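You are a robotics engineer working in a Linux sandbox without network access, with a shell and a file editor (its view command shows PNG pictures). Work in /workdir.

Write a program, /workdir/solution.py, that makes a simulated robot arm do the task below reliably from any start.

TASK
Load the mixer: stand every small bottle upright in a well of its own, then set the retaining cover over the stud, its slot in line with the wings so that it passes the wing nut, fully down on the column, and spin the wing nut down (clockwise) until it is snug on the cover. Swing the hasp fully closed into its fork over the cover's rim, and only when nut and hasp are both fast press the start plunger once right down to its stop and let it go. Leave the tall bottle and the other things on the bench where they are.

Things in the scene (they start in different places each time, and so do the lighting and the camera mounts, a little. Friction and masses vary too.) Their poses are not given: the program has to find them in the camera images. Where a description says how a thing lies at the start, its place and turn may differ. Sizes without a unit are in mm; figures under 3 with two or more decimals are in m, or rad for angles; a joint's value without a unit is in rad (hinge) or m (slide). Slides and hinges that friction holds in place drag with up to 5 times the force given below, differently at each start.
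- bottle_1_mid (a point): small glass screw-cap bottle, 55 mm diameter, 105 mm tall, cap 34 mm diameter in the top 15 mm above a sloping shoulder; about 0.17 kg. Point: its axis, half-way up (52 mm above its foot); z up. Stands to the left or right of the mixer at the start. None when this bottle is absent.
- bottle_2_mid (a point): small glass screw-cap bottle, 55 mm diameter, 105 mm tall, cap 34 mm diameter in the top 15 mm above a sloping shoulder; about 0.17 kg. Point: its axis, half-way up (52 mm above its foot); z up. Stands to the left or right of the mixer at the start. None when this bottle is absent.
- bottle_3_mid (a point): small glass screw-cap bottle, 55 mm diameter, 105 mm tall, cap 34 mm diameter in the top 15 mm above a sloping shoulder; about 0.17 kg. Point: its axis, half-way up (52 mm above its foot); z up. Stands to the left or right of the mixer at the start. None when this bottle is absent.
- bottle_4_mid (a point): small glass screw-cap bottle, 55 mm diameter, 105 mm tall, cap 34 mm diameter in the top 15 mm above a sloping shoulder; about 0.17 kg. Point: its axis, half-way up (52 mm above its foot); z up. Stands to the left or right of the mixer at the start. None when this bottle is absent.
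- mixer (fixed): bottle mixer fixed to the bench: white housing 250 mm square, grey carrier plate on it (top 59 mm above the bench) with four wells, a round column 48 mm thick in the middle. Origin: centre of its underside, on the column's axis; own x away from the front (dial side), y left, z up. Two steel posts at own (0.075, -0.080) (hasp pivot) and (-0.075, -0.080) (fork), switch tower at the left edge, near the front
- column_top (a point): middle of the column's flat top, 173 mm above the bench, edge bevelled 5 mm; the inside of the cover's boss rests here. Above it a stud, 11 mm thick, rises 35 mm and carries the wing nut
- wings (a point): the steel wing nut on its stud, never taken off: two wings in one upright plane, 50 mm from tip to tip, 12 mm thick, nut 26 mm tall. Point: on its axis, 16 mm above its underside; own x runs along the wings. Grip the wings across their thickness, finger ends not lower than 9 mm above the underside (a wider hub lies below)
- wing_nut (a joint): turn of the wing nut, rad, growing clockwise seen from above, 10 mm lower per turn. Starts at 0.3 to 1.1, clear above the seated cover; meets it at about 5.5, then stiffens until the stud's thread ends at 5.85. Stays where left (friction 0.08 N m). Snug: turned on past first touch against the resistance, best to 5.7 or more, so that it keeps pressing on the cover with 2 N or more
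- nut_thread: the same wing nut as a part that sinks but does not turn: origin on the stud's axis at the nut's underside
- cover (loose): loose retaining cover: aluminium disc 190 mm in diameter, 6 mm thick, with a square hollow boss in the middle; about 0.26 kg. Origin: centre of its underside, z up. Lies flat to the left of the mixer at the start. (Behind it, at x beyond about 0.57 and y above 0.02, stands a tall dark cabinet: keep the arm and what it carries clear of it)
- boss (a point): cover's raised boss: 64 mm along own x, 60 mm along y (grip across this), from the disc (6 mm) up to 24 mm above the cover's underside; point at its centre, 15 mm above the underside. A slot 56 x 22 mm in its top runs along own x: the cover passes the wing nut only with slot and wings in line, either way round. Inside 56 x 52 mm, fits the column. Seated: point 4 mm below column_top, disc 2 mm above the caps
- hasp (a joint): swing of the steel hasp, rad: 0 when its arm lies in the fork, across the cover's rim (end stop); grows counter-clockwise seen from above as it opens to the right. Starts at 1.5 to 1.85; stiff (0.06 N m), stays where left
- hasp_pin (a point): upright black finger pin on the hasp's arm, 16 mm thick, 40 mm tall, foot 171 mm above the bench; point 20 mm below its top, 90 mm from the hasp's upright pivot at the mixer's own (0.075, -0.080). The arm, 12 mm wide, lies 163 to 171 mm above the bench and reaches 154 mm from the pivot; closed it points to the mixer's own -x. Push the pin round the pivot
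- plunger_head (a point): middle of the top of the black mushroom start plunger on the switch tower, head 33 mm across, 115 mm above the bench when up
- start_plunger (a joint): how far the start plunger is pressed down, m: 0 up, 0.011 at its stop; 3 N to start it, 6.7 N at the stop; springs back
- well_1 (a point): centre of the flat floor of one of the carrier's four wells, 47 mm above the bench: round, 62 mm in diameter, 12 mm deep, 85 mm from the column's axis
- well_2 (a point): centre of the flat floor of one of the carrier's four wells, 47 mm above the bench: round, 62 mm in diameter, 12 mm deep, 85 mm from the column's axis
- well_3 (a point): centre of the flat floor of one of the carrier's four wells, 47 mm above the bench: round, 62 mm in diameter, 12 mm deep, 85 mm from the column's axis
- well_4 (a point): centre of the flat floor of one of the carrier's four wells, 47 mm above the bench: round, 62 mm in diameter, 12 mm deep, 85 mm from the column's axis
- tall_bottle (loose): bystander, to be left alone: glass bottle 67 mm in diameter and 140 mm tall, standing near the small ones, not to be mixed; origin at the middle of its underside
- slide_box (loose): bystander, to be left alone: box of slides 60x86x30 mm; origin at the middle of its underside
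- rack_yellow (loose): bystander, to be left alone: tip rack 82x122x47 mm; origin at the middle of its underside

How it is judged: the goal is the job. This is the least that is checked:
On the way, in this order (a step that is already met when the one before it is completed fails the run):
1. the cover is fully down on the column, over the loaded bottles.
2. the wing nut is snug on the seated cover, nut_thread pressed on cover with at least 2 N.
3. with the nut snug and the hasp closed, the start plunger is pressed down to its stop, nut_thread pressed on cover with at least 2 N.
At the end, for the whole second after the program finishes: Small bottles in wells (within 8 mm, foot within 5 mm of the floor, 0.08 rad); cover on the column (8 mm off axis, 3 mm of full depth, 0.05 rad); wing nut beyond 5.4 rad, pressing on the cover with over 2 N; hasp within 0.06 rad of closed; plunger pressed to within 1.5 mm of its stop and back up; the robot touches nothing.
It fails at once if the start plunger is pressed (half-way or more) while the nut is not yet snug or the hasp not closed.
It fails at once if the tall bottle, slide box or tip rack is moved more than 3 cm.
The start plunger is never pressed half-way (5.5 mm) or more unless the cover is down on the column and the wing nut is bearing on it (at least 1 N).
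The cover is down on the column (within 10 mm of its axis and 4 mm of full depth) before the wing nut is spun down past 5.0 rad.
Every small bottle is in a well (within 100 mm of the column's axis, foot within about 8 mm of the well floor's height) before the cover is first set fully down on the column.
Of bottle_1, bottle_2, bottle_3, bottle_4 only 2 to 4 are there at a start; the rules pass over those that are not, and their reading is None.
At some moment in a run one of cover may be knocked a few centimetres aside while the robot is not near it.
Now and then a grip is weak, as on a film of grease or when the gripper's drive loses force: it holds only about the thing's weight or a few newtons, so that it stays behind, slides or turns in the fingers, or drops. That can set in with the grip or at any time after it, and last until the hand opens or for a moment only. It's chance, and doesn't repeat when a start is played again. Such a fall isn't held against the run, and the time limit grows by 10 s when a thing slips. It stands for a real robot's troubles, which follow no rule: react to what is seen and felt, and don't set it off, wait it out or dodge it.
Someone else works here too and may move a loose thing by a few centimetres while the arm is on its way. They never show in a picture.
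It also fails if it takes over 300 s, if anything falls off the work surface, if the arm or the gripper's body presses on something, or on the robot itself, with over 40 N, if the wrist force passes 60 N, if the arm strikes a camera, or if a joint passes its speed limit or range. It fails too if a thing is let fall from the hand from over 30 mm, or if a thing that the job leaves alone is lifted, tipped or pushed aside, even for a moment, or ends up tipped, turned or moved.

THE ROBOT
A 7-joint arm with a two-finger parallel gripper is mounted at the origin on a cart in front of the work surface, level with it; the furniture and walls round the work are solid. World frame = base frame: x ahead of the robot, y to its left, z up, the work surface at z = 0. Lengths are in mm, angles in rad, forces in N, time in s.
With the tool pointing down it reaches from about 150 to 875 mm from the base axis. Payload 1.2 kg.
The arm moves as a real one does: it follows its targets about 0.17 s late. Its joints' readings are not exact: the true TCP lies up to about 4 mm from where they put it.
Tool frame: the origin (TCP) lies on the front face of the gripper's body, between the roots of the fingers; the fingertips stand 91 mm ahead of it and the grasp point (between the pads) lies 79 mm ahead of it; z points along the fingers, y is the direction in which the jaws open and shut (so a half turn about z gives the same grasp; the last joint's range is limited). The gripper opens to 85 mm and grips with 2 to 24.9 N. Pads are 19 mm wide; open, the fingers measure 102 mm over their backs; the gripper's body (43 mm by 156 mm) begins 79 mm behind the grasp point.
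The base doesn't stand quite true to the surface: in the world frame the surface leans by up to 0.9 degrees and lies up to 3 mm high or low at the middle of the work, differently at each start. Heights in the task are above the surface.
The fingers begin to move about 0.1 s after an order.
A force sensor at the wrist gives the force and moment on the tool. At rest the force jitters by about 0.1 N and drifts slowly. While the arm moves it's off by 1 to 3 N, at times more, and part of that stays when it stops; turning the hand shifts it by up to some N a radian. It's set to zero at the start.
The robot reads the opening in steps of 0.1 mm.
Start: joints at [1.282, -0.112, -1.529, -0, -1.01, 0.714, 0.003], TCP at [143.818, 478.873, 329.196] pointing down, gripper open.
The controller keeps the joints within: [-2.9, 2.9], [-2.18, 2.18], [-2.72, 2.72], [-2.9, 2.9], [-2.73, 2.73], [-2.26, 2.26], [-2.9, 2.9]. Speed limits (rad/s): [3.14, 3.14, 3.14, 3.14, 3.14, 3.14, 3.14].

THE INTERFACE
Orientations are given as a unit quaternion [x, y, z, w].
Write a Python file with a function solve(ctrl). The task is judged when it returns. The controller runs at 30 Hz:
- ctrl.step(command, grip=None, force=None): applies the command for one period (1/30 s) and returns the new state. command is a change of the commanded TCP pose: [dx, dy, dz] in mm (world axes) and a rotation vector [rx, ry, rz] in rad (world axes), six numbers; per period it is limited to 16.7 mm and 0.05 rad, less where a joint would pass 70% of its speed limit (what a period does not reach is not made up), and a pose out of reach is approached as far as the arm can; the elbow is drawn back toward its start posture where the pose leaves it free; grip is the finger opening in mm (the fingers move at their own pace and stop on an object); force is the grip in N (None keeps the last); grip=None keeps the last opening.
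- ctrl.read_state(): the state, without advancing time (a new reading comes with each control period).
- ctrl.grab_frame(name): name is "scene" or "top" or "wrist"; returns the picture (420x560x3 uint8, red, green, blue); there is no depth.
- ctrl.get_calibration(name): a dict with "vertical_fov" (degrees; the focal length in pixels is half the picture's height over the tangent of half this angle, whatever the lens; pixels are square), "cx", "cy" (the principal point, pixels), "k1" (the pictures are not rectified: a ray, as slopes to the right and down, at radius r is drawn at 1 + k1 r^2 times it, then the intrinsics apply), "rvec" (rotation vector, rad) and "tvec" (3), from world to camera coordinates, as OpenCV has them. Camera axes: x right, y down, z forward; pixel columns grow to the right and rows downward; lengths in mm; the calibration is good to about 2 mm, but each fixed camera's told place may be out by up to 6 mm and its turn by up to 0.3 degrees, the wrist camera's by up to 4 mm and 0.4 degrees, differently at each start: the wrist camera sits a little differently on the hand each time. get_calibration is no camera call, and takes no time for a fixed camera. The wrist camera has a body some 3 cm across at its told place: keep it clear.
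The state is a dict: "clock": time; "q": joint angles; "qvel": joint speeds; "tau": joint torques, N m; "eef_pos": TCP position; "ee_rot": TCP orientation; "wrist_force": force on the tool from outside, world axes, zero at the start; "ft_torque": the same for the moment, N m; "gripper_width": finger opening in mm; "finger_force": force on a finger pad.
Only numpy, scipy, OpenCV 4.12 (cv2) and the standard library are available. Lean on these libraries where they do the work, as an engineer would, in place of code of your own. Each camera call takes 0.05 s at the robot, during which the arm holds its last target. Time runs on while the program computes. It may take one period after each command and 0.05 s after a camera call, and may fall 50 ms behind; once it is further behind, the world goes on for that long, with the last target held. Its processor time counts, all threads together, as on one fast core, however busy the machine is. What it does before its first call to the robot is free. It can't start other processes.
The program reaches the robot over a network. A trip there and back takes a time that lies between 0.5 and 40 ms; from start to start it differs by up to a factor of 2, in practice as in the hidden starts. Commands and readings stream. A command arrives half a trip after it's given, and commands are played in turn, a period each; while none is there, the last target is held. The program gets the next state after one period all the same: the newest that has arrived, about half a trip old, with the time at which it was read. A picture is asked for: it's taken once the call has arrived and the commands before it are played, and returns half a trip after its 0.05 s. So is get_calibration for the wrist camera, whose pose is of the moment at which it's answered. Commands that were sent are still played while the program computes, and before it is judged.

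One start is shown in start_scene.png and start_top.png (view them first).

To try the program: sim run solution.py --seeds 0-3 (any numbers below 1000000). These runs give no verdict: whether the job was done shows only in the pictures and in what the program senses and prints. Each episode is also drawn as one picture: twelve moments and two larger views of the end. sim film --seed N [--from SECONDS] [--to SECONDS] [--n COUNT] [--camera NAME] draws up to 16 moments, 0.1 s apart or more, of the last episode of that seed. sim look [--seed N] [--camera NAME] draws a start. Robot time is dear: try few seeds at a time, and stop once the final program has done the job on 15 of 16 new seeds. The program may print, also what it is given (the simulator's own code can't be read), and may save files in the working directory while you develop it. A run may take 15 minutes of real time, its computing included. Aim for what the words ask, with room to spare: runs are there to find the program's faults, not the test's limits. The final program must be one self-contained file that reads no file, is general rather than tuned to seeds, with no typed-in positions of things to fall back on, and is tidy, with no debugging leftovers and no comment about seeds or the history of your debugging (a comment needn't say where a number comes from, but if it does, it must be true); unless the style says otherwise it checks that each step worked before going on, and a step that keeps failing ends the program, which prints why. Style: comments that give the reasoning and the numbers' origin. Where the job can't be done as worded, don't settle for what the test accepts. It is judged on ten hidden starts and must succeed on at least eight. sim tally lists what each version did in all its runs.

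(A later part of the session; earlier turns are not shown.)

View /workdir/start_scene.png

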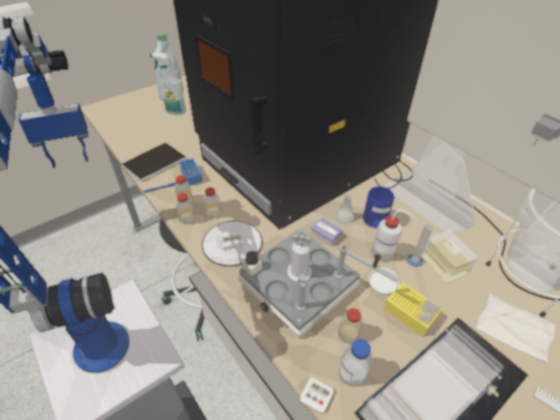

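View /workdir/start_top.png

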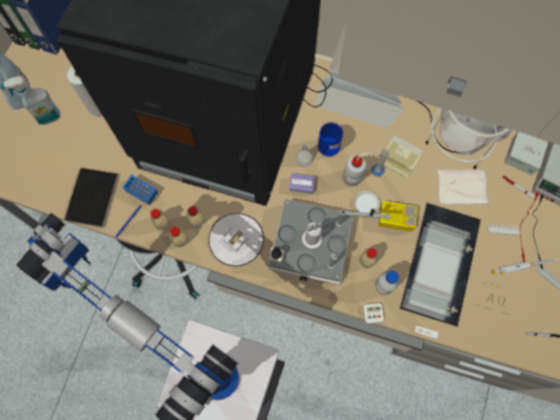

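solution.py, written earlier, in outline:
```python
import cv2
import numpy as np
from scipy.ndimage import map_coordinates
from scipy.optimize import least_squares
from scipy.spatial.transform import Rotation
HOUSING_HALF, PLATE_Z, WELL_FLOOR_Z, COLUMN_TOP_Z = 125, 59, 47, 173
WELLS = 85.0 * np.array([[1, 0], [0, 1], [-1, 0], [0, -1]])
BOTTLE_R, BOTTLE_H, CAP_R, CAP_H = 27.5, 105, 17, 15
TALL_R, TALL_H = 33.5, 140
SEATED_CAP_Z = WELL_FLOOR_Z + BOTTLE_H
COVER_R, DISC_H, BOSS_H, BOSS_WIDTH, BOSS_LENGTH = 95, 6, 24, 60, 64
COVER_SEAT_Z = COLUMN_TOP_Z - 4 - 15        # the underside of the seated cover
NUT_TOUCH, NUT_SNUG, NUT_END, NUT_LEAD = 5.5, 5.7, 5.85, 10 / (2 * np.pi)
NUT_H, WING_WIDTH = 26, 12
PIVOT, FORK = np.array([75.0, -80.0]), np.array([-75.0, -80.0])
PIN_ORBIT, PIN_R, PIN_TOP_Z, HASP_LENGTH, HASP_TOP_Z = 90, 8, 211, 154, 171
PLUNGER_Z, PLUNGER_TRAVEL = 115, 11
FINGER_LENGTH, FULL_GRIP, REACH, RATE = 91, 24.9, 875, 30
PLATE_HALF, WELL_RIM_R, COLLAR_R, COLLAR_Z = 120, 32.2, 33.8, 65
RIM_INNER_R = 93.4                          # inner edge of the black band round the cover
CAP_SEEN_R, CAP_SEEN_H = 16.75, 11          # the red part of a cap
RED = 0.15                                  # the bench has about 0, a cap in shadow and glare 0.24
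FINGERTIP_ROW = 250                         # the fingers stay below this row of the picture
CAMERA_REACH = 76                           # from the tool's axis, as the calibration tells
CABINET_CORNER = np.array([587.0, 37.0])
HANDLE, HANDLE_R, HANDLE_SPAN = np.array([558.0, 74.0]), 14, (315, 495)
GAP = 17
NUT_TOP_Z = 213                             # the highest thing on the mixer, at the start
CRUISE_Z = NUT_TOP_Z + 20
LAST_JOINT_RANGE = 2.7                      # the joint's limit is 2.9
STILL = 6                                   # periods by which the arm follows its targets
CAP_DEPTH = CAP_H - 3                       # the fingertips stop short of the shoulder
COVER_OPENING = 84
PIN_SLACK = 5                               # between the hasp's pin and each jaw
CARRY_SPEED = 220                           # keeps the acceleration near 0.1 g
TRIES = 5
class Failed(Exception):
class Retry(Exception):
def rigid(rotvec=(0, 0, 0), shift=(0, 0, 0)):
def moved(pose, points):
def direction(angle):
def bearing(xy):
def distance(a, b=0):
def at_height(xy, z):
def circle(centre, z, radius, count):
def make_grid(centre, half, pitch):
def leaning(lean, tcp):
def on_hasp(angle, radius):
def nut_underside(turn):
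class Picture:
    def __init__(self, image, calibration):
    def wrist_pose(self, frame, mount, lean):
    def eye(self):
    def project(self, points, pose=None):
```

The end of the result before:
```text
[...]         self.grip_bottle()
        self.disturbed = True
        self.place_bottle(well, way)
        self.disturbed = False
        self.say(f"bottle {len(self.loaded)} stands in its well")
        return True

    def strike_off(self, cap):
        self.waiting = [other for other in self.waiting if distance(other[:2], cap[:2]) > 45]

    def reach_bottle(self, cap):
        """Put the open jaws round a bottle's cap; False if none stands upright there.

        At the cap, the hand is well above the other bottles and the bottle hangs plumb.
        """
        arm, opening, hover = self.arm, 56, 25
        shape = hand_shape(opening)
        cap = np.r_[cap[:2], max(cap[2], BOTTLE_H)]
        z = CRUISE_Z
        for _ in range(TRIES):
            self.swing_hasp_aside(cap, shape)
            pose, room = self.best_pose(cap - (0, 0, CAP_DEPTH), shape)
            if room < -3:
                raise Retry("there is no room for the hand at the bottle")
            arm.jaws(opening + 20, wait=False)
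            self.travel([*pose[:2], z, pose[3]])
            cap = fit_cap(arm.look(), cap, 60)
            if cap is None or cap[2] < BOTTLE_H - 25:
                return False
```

```bash
cd /workdir; cat > dev/mc.py <<'E'
import sys;sys.path.insert(0,'.')
from solution import *
import collections,time
np.set_printoptions(precision=1,suppress=True,linewidth=170)
rg=np.random.default_rng(int(sys.argv[1]));U=rg.uniform
class Ctl:
    def read_state(s): return dict(wrist_force=np.zeros(3),eef_pos=np.array([143.8,478.9,329.]),ee_rot=[-0.598,0.8016,0,0],gripper_width=60,clock=0)
def job():
    j=Job(Ctl());a=j.arm;a.set_frame(rigid((0,0,U(-.14,.14)),(U(510,540),U(-160,-110),0)))
    j.minroom=99
    def mv(t,*k,**kk):
        P=a.pose+np.linspace(0,1,30)[:,None]*(np.array(t)-a.pose);j.minroom=min(j.minroom,j.room(P,j.shape).min());a.pose=np.array(t,float)
    a.move=mv;a.look=lambda:None;j.shape=hand_shape(76)
    j.plunger=np.array([-84,101.]);j.hasp=U(1.5,1.85);j.nut=U(.3,1.1);a.pose=np.array([-76,0,233.,0]);j.inv=np.linalg.inv(a.frame);return j
res=collections.Counter()
for it in range(150):
    j=job();a=j.arm;j.tall=np.array([0,-290.]);j.loaded=[1,3]
    k=U(0,50)*direction(U(0,6.3));w=np.array([U(430,470),U(80,170)])+k;w[0]=min(w[0],500)
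    c=moved(j.inv,[*w,0]);c[1]=max(c[1],168);slot=U(-.9,.9);st='view'
    try:
        j.look_down_on(c[:2],CRUISE_Z,j.viewpoint(c[:2],CRUISE_Z,0));st='grip'
        grips=[(*j.best_pose(c+(0,0,6),hand_shape(84),slot+ac+np.pi*np.arange(-2,3)),ac) for ac in (0,np.pi/2)]
        pose,room,ac=max(grips,key=lambda g:min(g[1],8))
        if room<-8: raise Retry('no room %d'%room)
        st='hover';j.travel(pose+(0,0,65,0));a.move(pose+(0,0,3,0));j.load=(95,9);st='slide';j.slide_cover_clear()
        j.shape=sh=hand_shape(60,j.load);z=236;st='carry'
        p,_=j.best_pose((0,0,z),sh,ac-j.nut+np.pi*np.arange(-1,2));j.follow(j.route(p,sh,z));res['cover ok']+=1
        if j.minroom<4: print('tight',w,round(slot,1),round(j.minroom))
    except Retry as e: res['cover '+st]+=1;print(st,e,w,c,round(slot,2))
print(res)
for it in range(40):
    j=job();a=j.arm;n=rg.integers(2,5);pts=[]
    while len(pts)<n+1:
        left=rg.random()<.55;w=np.array([U(385,525),U(200,480)] if left else [U(420,610),U(-440,-320)])
        if all(distance(w,q)>80 for q in pts) and (len(pts)<3 or sum((q[1]>0)==left for q in pts)<3): pts.append(w)
    P=[moved(j.inv,[*w,105]) for w in pts];j.tall=P[0][:2];j.waiting=sorted(P[1:],key=lambda c:distance(c[:2]))
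    def sw(an): j.hasp=an;res['swing']+=1
    j.swing_hasp=sw;a.jaws=lambda *k,**kk:None;j.say=lambda t:None
    while j.waiting:
        cap=j.waiting.pop(0);j.minroom=99;j.shape=hand_shape(76);st='pose'
        try:
            j.swing_hasp_aside(cap,hand_shape(56));pose,room=j.best_pose(cap-(0,0,12),hand_shape(56))
            if room<-3: raise Retry('no room %d'%room)
            st='travel';j.travel([*pose[:2],233,pose[3]]);j.travel([*pose[:2],130,pose[3]]);a.move(pose);j.load=(27.5,93);st='well'
            t=time.process_time();well,way=j.choose_well();t=time.process_time()-t;j.follow(way);j.loaded.append(well);a.move(a.pose+(0,0,11,0))
            res['bottle z%d'%max(p[2] for p in way)]+=1;res['slow']+=t>1.5
            if j.minroom<5: print('tight',moved(a.frame,cap),round(j.minroom))
        except Retry as e: res['bottle '+st]+=1;print(st,e,moved(a.frame,cap),j.loaded,j.tall,round(j.hasp,2))
print(res)
E
python3 dev/mc.py 0
```

```text
hover the cabinet is in the way [500.  129.6] [-24.2 247.5   0. ] 0.59
hover the cabinet is in the way [498.5 133.9] [ -0.1 253.7   0. ] -0.68
Counter({'cover ok': 148, 'cover hover': 2})
tight [521.3 360.4 105. ] 0
tight [516.8 369.4 105. ] 5
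tight [516.6 435.8 105. ] 1
pose no room -4 [524.9 386.8 105. ] [3, 1, 2] [ -57.4 -303. ] 1.66
travel the cabinet is in the way [522.3 397.9 105. ] [3, 1, 2] [  69.1 -259.2] 1.58
tight [517.6 346.5 105. ] 4
Counter({'cover ok': 148, 'bottle z222': 44, 'bottle z166': 34, 'bottle z292': 23, 'swing': 13, 'bottle z259': 13, 'bottle z320': 6, 'cover hover': 2, 'bottle pose': 1, 'bottle travel': 1, 'slow': 0})
```

```bash
cd /workdir && wc -l solution.py && sed -n 1,480p solution.py
```

```bash
cd /workdir && sed -n 480,960p solution.py
```

```bash
cd /workdir && sed -n '960,$p' solution.py; sim tally
```

```text
1363 solution.py
"""Load the bottle mixer, fasten its cover and start it.

The fixed cameras only say roughly where things are. The wrist camera, calibrated on the mixer
at the start, measures each thing just before it is gripped, and every contact is felt for with
the force sensor. All work is done in the mixer's own frame. A hand pose is (x, y, z, heading):
the place midway between the fingertips, tool pointing down, and the direction in which the
wrist camera sticks out; the jaws open across that direction. Units: mm, rad, N, s.
"""
import cv2
import numpy as np
from scipy.ndimage import map_coordinates
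from scipy.optimize import least_squares
from scipy.spatial.transform import Rotation

# ---- Sizes given in the task's description ----
HOUSING_HALF, PLATE_Z, WELL_FLOOR_Z, COLUMN_TOP_Z = 125, 59, 47, 173
WELLS = 85.0 * np.array([[1, 0], [0, 1], [-1, 0], [0, -1]])
BOTTLE_R, BOTTLE_H, CAP_R, CAP_H = 27.5, 105, 17, 15
TALL_R, TALL_H = 33.5, 140
SEATED_CAP_Z = WELL_FLOOR_Z + BOTTLE_H
COVER_R, DISC_H, BOSS_H, BOSS_WIDTH, BOSS_LENGTH = 95, 6, 24, 60, 64
COVER_SEAT_Z = COLUMN_TOP_Z - 4 - 15        # the underside of the seated cover
NUT_TOUCH, NUT_SNUG, NUT_END, NUT_LEAD = 5.5, 5.7, 5.85, 10 / (2 * np.pi)
NUT_H, WING_WIDTH = 26, 12
PIVOT, FORK = np.array([75.0, -80.0]), np.array([-75.0, -80.0])
PIN_ORBIT, PIN_R, PIN_TOP_Z, HASP_LENGTH, HASP_TOP_Z = 90, 8, 211, 154, 171
PLUNGER_Z, PLUNGER_TRAVEL = 115, 11
FINGER_LENGTH, FULL_GRIP, REACH, RATE = 91, 24.9, 875, 30

# ---- Sizes of visible outlines, measured in wrist pictures ----
PLATE_HALF, WELL_RIM_R, COLLAR_R, COLLAR_Z = 120, 32.2, 33.8, 65
RIM_INNER_R = 93.4                          # inner edge of the black band round the cover
CAP_SEEN_R, CAP_SEEN_H = 16.75, 11          # the red part of a cap
RED = 0.15                                  # the bench has about 0, a cap in shadow and glare 0.24
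FINGERTIP_ROW = 250                         # the fingers stay below this row of the picture
CAMERA_REACH = 76                           # from the tool's axis, as the calibration tells

# The cabinet, in the world frame, triangulated with the fixed cameras. With the gap that is
# kept, its corner makes the task's keep-out zone; the door's handle juts out beyond that zone.
CABINET_CORNER = np.array([587.0, 37.0])
HANDLE, HANDLE_R, HANDLE_SPAN = np.array([558.0, 74.0]), 14, (315, 495)
GAP = 17

NUT_TOP_Z = 213                             # the highest thing on the mixer, at the start
CRUISE_Z = NUT_TOP_Z + 20
LAST_JOINT_RANGE = 2.7                      # the joint's limit is 2.9
STILL = 6                                   # periods by which the arm follows its targets
CAP_DEPTH = CAP_H - 3                       # the fingertips stop short of the shoulder
COVER_OPENING = 84
PIN_SLACK = 5                               # between the hasp's pin and each jaw
CARRY_SPEED = 220                           # keeps the acceleration near 0.1 g
TRIES = 5


class Failed(Exception):
    """The job can't be carried on."""


class Retry(Exception):
    """This try at a step went wrong, and another is worth making."""


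# ---------------------------------------------------------------- geometry

def rigid(rotvec=(0, 0, 0), shift=(0, 0, 0)):
    """A 4x4 pose from a rotation vector and a translation."""
    pose = np.eye(4)
    pose[:3, :3] = cv2.Rodrigues(np.array(rotvec, float))[0]
    pose[:3, 3] = shift
    return pose


def moved(pose, points):
    return np.asarray(points, float) @ pose[:3, :3].T + pose[:3, 3]


def direction(angle):
    return np.stack([np.cos(angle), np.sin(angle)], -1)


def bearing(xy):
    return np.arctan2(xy[..., 1], xy[..., 0])


def distance(a, b=0):
    return np.linalg.norm(np.asarray(a, float) - b, axis=-1)


def at_height(xy, z):
    xy = np.asarray(xy, float)
    return np.concatenate([xy, np.broadcast_to(z, xy.shape[:-1])[..., None]], -1)


def circle(centre, z, radius, count):
    """Points on a level circle, and their outward normals."""
    out = direction(np.arange(count) * 2 * np.pi / count)
    return at_height(np.asarray(centre) + radius * out, z), at_height(out, 0)


def make_grid(centre, half, pitch):
    axes = [c + pitch * np.arange(-int(h / pitch), int(h / pitch) + 1)
            for c, h in zip(centre, np.broadcast_to(half, 2))]
    return np.stack(np.meshgrid(*axes, indexing="ij"), -1)


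def leaning(lean, tcp):
    """The turn about the TCP that takes the tool as read to the tool as it really stands.

    It comes from offsets in the joints' readings, so it swings round with the arm: 'lean' is
    a roll and a pitch about the arm's own direction.
    """
    turn = rigid(moved(rigid((0, 0, bearing(tcp))), (*lean, 0)))
    turn[:3, 3] = tcp - moved(turn, tcp)
    return turn


def on_hasp(angle, radius):
    """The point of the hasp's arm at this radius from the pivot."""
    return PIVOT - np.asarray(radius, float)[..., None] * direction(angle)


def nut_underside(turn):
    return COVER_SEAT_Z + BOSS_H + (NUT_TOUCH - turn) * NUT_LEAD


# ---------------------------------------------------------------- vision

class Picture:
    """An image with its lens; 'pose' maps points of the scene to the camera's axes."""

    def __init__(self, image, calibration):
        self.rgb = image.astype(np.float32)
        self.focal = image.shape[0] / 2 / np.tan(np.radians(calibration["vertical_fov"]) / 2)
        self.centre = np.array([calibration["cx"], calibration["cy"]])
        self.k1 = calibration["k1"]
        self.told = self.pose = rigid(calibration["rvec"], calibration["tvec"])
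        self.tcp = None

    def wrist_pose(self, frame, mount, lean):
        return mount @ self.told @ np.linalg.inv(leaning(lean, self.tcp)) @ frame

    def eye(self):
        return np.linalg.inv(self.pose)[:3, 3]

    def project(self, points, pose=None):
        p = moved(self.pose if pose is None else pose, points)
        slope = p[..., :2] / np.maximum(p[..., 2:], 1)
        # Clamped so that the distortion can't fold far-off points back into view.
        r2 = np.minimum((slope ** 2).sum(-1, keepdims=True), 1.5)
        return slope * (1 + self.k1 * r2) * self.focal + self.centre

    def cast(self, pixel, z):
        """Where the ray through a pixel is at height z (one height or several)."""
        slope = cv2.undistortPoints(((pixel - self.centre) / self.focal).reshape(1, 1, 2),
                                    np.eye(3), np.array([self.k1, 0, 0, 0])).ravel()
        ray, eye = np.r_[slope, 1] @ self.pose[:3, :3], self.eye()
        return eye + np.multiply.outer((z - eye[2]) / ray[2], ray)

    def sample(self, layer, points):
        """A wrist picture's values at the points; nan where the fingers might hide them."""
        return read_pixels(layer[:FINGERTIP_ROW], self.project(points))

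    def plan(self, layer, grid, z):
        """The layer resampled on a grid of (x, y) at height z: free of perspective there."""
        pixels = self.project(at_height(grid, z)).astype(np.float32)
        return cv2.remap(layer, pixels, None, cv2.INTER_LINEAR, borderMode=cv2.BORDER_REPLICATE)

    def grey(self):
        return self.rgb.mean(2)

    def tint(self, channel, others):
        """How far one channel exceeds others, as a share of brightness: shadows cancel."""
        own, rest = self.rgb[..., channel], self.rgb[..., others].max(2)
        return (own - rest) / (own + rest + 20)

    def red(self):
        """Like a tint, less any yellow, so that the tan bench and the liquids come to nothing."""
        r, g, b = np.moveaxis(self.rgb, 2, 0)
        return (r - np.maximum(g, b) - np.maximum(g - b, 0)) / (r + g + 20)

    def blue(self):
        return self.tint(2, [0, 1])

    def tan(self):
        return self.tint(0, [2])

    def brightest(self):
        return self.rgb.max(2)


def read_pixels(layer, pixels):
    return map_coordinates(layer, [pixels[..., 1], pixels[..., 0]], order=1, cval=np.nan)


def disc_mean(plan, radius, pitch):
    size = 2 * int(radius / pitch) + 1
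    disc = cv2.getStructuringElement(cv2.MORPH_ELLIPSE, (size, size)).astype(np.float32)
    return cv2.filter2D(plan.astype(np.float32), -1, disc / disc.sum())


def peak(plan):
    return np.unravel_index(plan.argmax(), plan.shape)


def fit_edges(layers, outline, guess, spread, reaches, min_rise):
    """Fit a model's parameters so that its outline lies on the edges in the pictures.

    outline(params, nudge) gives, for each layer, the outline's pixels after a shift of
    'nudge' mm toward the side on which the layer is brighter. 'spread' is how far the guess
    may be out. Each round seeks the steepest rise within 'reach' pixels across the outline
    and gives little weight to stray finds (shadows, things in front). Returns the parameters
    and the share of the outline that was found within a pixel.
    """
    guess, spread = np.array(guess, float), np.array(spread, float)
    layers = [cv2.GaussianBlur(layer, (0, 0), 0.6) for layer in layers]
    params = guess
    for reach in reaches:
        offsets = np.arange(-reach - 0.5, reach + 0.6, 0.25)
        pixels = outline(params, 0)
        across = [q - p for p, q in zip(pixels, outline(params, 0.5))]
        across = [a / distance(a)[:, None] for a in across]
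        profiles = np.vstack([read_pixels(layer, p[:, None] + offsets[:, None] * a[:, None])
                              for layer, p, a in zip(layers, pixels, across)])
        pixels, across = np.vstack(pixels), np.vstack(across)
        rise = np.nan_to_num(profiles[:, 4:] - profiles[:, :-4])    # over one pixel
        best = rise.argmax(1)
        seen = (rise.max(1) > min_rise) & (best > 0) & (best < rise.shape[1] - 1)
        edges = pixels + offsets[2:-2][best, None] * across

        def misses(p):
            return ((np.vstack(outline(p, 0)) - edges) * across).sum(1)

        for _ in range(2):
            weight = 2 * seen / np.sqrt(1 + (misses(params) / max(reach / 3, 0.6)) ** 2)
            params = least_squares(lambda p: np.r_[weight * misses(p), (p - guess) / spread],
                                   params, x_scale=spread, max_nfev=4).x
    return params, np.mean(seen & (np.abs(misses(params)) < 1))


def match_outline(picture, grid, z, outline, turns=(0,)):
    """Slide and turn a level outline over the grid; returns the best (place, turn, score).

    Edges count by their direction alone, whatever their strength or sign, so that dim and
    bright scenes score alike: a gradient is coded by twice its angle. A perfect fit scores 1.
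    """
    points, normals = outline
    pitch = grid[1, 0, 0] - grid[0, 0, 0]
    level = np.log(picture.plan(picture.grey(), grid, z) + 10)
    slope = cv2.Sobel(level, -1, 0, 1) + 1j * cv2.Sobel(level, -1, 1, 0)
    field = slope ** 2 / (np.abs(slope) ** 2 + 0.2 ** 2)    # 0.2 is above the image's noise
    field = np.dstack([field.real, field.imag]).astype(np.float32)
    half = int(distance(points[:, :2]).max() / pitch) + 2
    found = []
    for turn in turns:
        spin = rigid((0, 0, turn))
        cells = np.round(moved(spin, points)[:, :2] / pitch).astype(int) + half
        template = np.zeros((2 * half + 1, 2 * half + 1, 2), np.float32)
        np.add.at(template, tuple(cells.T), direction(2 * bearing(moved(spin, normals))))
        score = cv2.matchTemplate(field, template, cv2.TM_CCORR) / len(points)
        found.append((grid[half:, half:][peak(score)], turn, score.max()))
    return max(found, key=lambda match: match[2])


def mixer_outline():
    """The plate's sides, the wells' rims and the column's collar; normals to the bright side."""
    parts = []
    along = np.linspace(-110, 110, 36)[:, None]
    for well in WELLS:
        out = well / distance(well)
        side = PLATE_HALF * out + along * [-out[1], out[0]]
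        parts.append((at_height(side, PLATE_Z), at_height(np.tile(out, (len(side), 1)), 0)))
        parts.append(circle(well, PLATE_Z, WELL_RIM_R, 36))
    points, normals = circle((0, 0), COLLAR_Z, COLLAR_R, 36)
    parts.append((points, -normals))
    return [np.vstack(column) for column in zip(*parts)]


def spot_mixer(picture):
    """The mixer's rough pose, searched for over the bench within reach, front to the robot."""
    place, turn, score = match_outline(picture, make_grid((550, 0), (380, 600), 3), PLATE_Z,
                                       mixer_outline(), np.arange(-0.6, 0.61, 0.03))
    if score < 0.25:
        raise Failed("the mixer is not to be seen")
    return rigid((0, 0, turn), at_height(place, 0))


def survey_mixer(pictures, frame):
    """The mixer's pose, the wrist camera's mounting error and the tool's lean, fitted together.

    The mounting error turns with the hand and the mixer doesn't, so views at several headings
    tell those apart. The lean shows as a sideways drift between high and low views.
    """
    points, normals = mixer_outline()

    def unpack(p):
        return frame @ rigid(p[:3], p[3:6]), rigid(p[6:9], p[9:12]), p[12:]

    def outline(p, nudge):
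        return [pic.project(points + nudge * normals, pic.wrist_pose(*unpack(p)))
                for pic in pictures]

    # Shadows beside the plate would mislead a wide search for edges, so the fit starts from a
    # match of the whole outline in each picture.
    matched = []
    for pic in pictures:
        place, turn, _ = match_outline(pic, make_grid((0, 0), 200, 1.25), PLATE_Z,
                                       (points, normals), np.arange(-0.04, 0.041, 0.01))
        matched.append(pic.project(moved(rigid((0, 0, turn), at_height(place, 0)), points)))
    spread = np.array([0.01, 0.01, 0.1, 20, 20, 5] + [0.005] * 3 + [2.5] * 3 + [0.01] * 2)
    start = least_squares(lambda p: np.r_[0.05 * np.ravel(np.subtract(outline(p, 0), matched)),
                                          p / spread], np.zeros(14), x_scale=spread).x
    params, share = fit_edges([pic.rgb[..., 0] for pic in pictures], outline, start, spread,
                              (4, 3, 2, 2, 1.5), 2.5)
    if share < 0.45:
        raise Failed("the mixer's outline does not fit the wrist pictures")
    return *unpack(params), share


def find_plunger(pictures):
    """The black head, where it is dark in every view, in the plate's front left quarter."""
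    grid = make_grid((-85, 95), 50, 1)
    seen = np.array([pic.sample(pic.brightest(), at_height(grid, PLUNGER_Z - 5))
                     for pic in pictures])
    darkness = disc_mean(-np.log(np.nan_to_num(np.fmax.reduce(seen), nan=255) + 10), 17, 1)
    return grid[peak(darkness)]


def find_hasp(pictures):
    """The hasp's angle: the one at which its pin is black in all the pictures."""
    angles = np.arange(-0.1, 2.1, 0.005)
    # Points inside its stem and inside the ball on top.
    body = np.vstack([circle((0, 0), z, r, 12)[0] for z, r in ((182, 3.5), (192, 3.5), (203, 6))])
    points = at_height(on_hasp(angles, PIN_ORBIT), 0)[:, None] + body
    seen = np.array([pic.sample(pic.brightest(), points) for pic in pictures])
    level = np.nan_to_num(np.fmax.reduce(seen), nan=255).mean(1)
    if level.min() > 0.6 * np.median(level):
        raise Retry("the hasp's pin is not to be seen")
    return angles[level < level.min() + 2].mean()


def find_nut(picture, low, high):
    """The nut's turn, between low and high (under half a turn apart), seen from straight above.

    The wings lie along the mixer's x at no turn.
    """
    along = np.r_[-23:-10, 11:24]
    sides = np.array([[a, side * WING_WIDTH / 2, 0] for a in along for side in (-1, 1)])
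    normals = np.tile([0.0, 1, 0], (len(sides), 1))
    z = nut_underside((low + high) / 2) + 16
    _, turn, score = match_outline(picture, make_grid((0, 0), 26.5, 0.5), z, (sides, normals),
                                   -np.arange(low, high, 0.015))
    return -turn, score


def red_spots(picture, known):
    """Pixel centres of the red patches big enough to be part of a cap, but for known caps."""
    _, _, stats, centres = cv2.connectedComponentsWithStats((picture.red() > RED).astype(np.uint8))
    return [centre for centre, area in zip(centres[1:], stats[1:, cv2.CC_STAT_AREA])
            if 20 <= area <= 400 and all(distance(picture.project(cap), centre) > 9 for cap in known)]


def spot_caps(top, scene, known):
    """Rough tops of the red caps: by stereo, or as if on the bench where one camera can't see."""
    heights = np.arange(10.0, 230, 2)
    others, caps, paired = red_spots(scene, known), [], set()
    for pixel in red_spots(top, known):
        ray = top.cast(pixel, heights)
        cap = top.cast(pixel, BOTTLE_H - 5)
        if others:
            miss = distance(scene.project(ray)[:, None], np.array(others))
            step, other = peak(-miss)
            if miss[step, other] < 7:
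                # Stereo is good to some 20 mm in height: enough to tell a standing bottle.
                cap = cap if abs(heights[step] - cap[2]) < 35 else ray[step]
                paired.add(other)
        caps.append(cap)
    caps += [scene.cast(pixel, BOTTLE_H - 5) for k, pixel in enumerate(others) if k not in paired]
    return [cap + (0, 0, 5) for cap in caps]


def size_up_caps(picture):
    """The caps in a wrist picture, however they lie: (place, jaws' direction or None).

    A cap's diameter shows from any side, and gives its distance. From above, the cap of a
    lying bottle is a bar across the bottle, and the jaws must close along that bar.
    """
    # The opening removes the thin red band of the bottles' labels.
    mask = cv2.morphologyEx((picture.red() > RED).astype(np.uint8), cv2.MORPH_OPEN, np.ones((7, 7)))
    caps, eye = [], picture.eye()
    for contour in cv2.findContours(mask, cv2.RETR_EXTERNAL, cv2.CHAIN_APPROX_NONE)[0]:
        box = cv2.boxPoints(cv2.minAreaRect(contour))
        corners = np.array([picture.cast(corner, eye[2] - 200) for corner in box])
        short, long = sorted(np.diff(corners[:3], axis=0), key=distance)
        lying = distance(short) < 0.75 * distance(long)
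        # A contour runs through the centres of the outermost pixels: add one pixel.
        diameter = distance(long if lying else short) + 200 / picture.focal
        place = eye + (corners.mean(0) - eye) * 2 * CAP_SEEN_R / diameter
        if place[2] > -20:
            caps.append((place, bearing(long) if lying else None))
    return caps


def spot_tall_bottle(top, scene, grid):
    """The place on the grid where both cameras see a blue cap at the tall bottle's height."""
    blue = [pic.plan(pic.blue(), grid, TALL_H - 7) > 0.12 for pic in (top, scene)]
    ringed = [2 * disc_mean(b, 20, 3) - disc_mean(b, 34, 3) for b in blue]
    score = np.minimum(*ringed)
    return grid[peak(score)], score.max()


def fit_cap(picture, guess, search):
    """The middle of the top of the upright red cap nearest the guess (x, y, z), or None."""
    red = picture.red()
    grid = make_grid(guess[:2], search + CAP_R, 1.5)
    filled = disc_mean(picture.plan(red, grid, guess[2] - 5) > RED, CAP_R + 3, 1.5)
    peaks = ((filled > 0.3) & (filled == cv2.dilate(filled, np.ones((21, 21))))
             & (distance(grid, guess[:2]) < search))
    if not peaks.any():
        return None
    start = min(grid[peaks], key=lambda xy: distance(xy, guess[:2]))
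    rim, out = circle((0, 0), 0, CAP_SEEN_R, 72)
    # The outline is the top edge on the far side and the lower edge on the near side. How much
    # of the dim side wall shows depends on the light, so that depth is fitted too.
    lower = np.outer(out[:, :2] @ (picture.eye()[:2] - start) > 0, (0, 0, -1))

    def outline(p, nudge):
        return [picture.project(p[:3] + rim + p[3] * lower - nudge * out)]

    spread = (20, 20, 20, 2)
    fit, _ = fit_edges([red], outline, [*start, guess[2], CAP_SEEN_H], spread, (12, 7, 3), 0.06)
    # A plain difference of channels puts a blurred edge where it is; the tint shifts it.
    redder = picture.rgb[..., 0] - 1.2 * picture.rgb[..., 1]
    fit, share = fit_edges([redder], outline, fit, spread, (2, 2), 4)
    return fit[:3] if share > 0.5 else None


def is_seated(picture, well, depth_error):
    """Whether a cap is where that of a bottle upright in this well would be.

    A foot on the rim lifts the cap by 12 mm or tips it aside by as much.
    """
    seat = np.r_[WELLS[well], SEATED_CAP_Z]
    cap = fit_cap(picture, seat, 20)
    if cap is None:
        return False
    # The cap's size gives its distance only roughly; its direction is exact.
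    in_line = picture.cast(picture.project(cap), SEATED_CAP_Z)
    return distance(in_line, seat) < 6 and abs(cap[2] - seat[2]) < depth_error


def cover_is_seated(cover):
    """The boss has 4 mm of play on the column; where it can catch, it is 8 mm or more high."""
    return distance(cover[:2]) < 6.5 and abs(cover[2] - COVER_SEAT_Z) < 5


def fit_cover(picture, guess):
    """The middle of the cover's underside from its black rim, and the share of rim found."""
    rim, out = circle((0, 0), DISC_H, RIM_INNER_R, 180)
    return fit_edges([np.sqrt(picture.grey())],
                     lambda p, nudge: [picture.project(p + rim - nudge * out)],
                     guess, (15, 15, 15), (14, 8, 4, 2), 0.6)


def find_cover(picture, near, search, heights):
    """The cover lying level near a place, at about one of the heights; None if it doesn't."""
    grid, rim = make_grid(near, COVER_R + search, 2), circle((0, 0), 0, COVER_R - 1, 120)
    matches = [(*match_outline(picture, grid, z + DISC_H, rim), z) for z in heights]
    place, _, _, z = max(matches, key=lambda match: match[2])
    cover, share = fit_cover(picture, at_height(place, z))
    return cover if share > 0.38 else None


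def find_slot(picture, cover):
    """The direction of the cover's slot: the bench's tan shows through it."""
    grid = make_grid(cover[:2], 32, 0.5)
    tan = picture.plan(picture.tan(), grid, cover[2] + BOSS_H - 3)
    boss = distance(grid, cover[:2]) < 32
    low, high = np.percentile(tan[boss], (30, 92))
    mask = cv2.morphologyEx(((tan > (low + high) / 2) & boss).astype(np.uint8), cv2.MORPH_OPEN,
                            np.ones((5, 5)))
```

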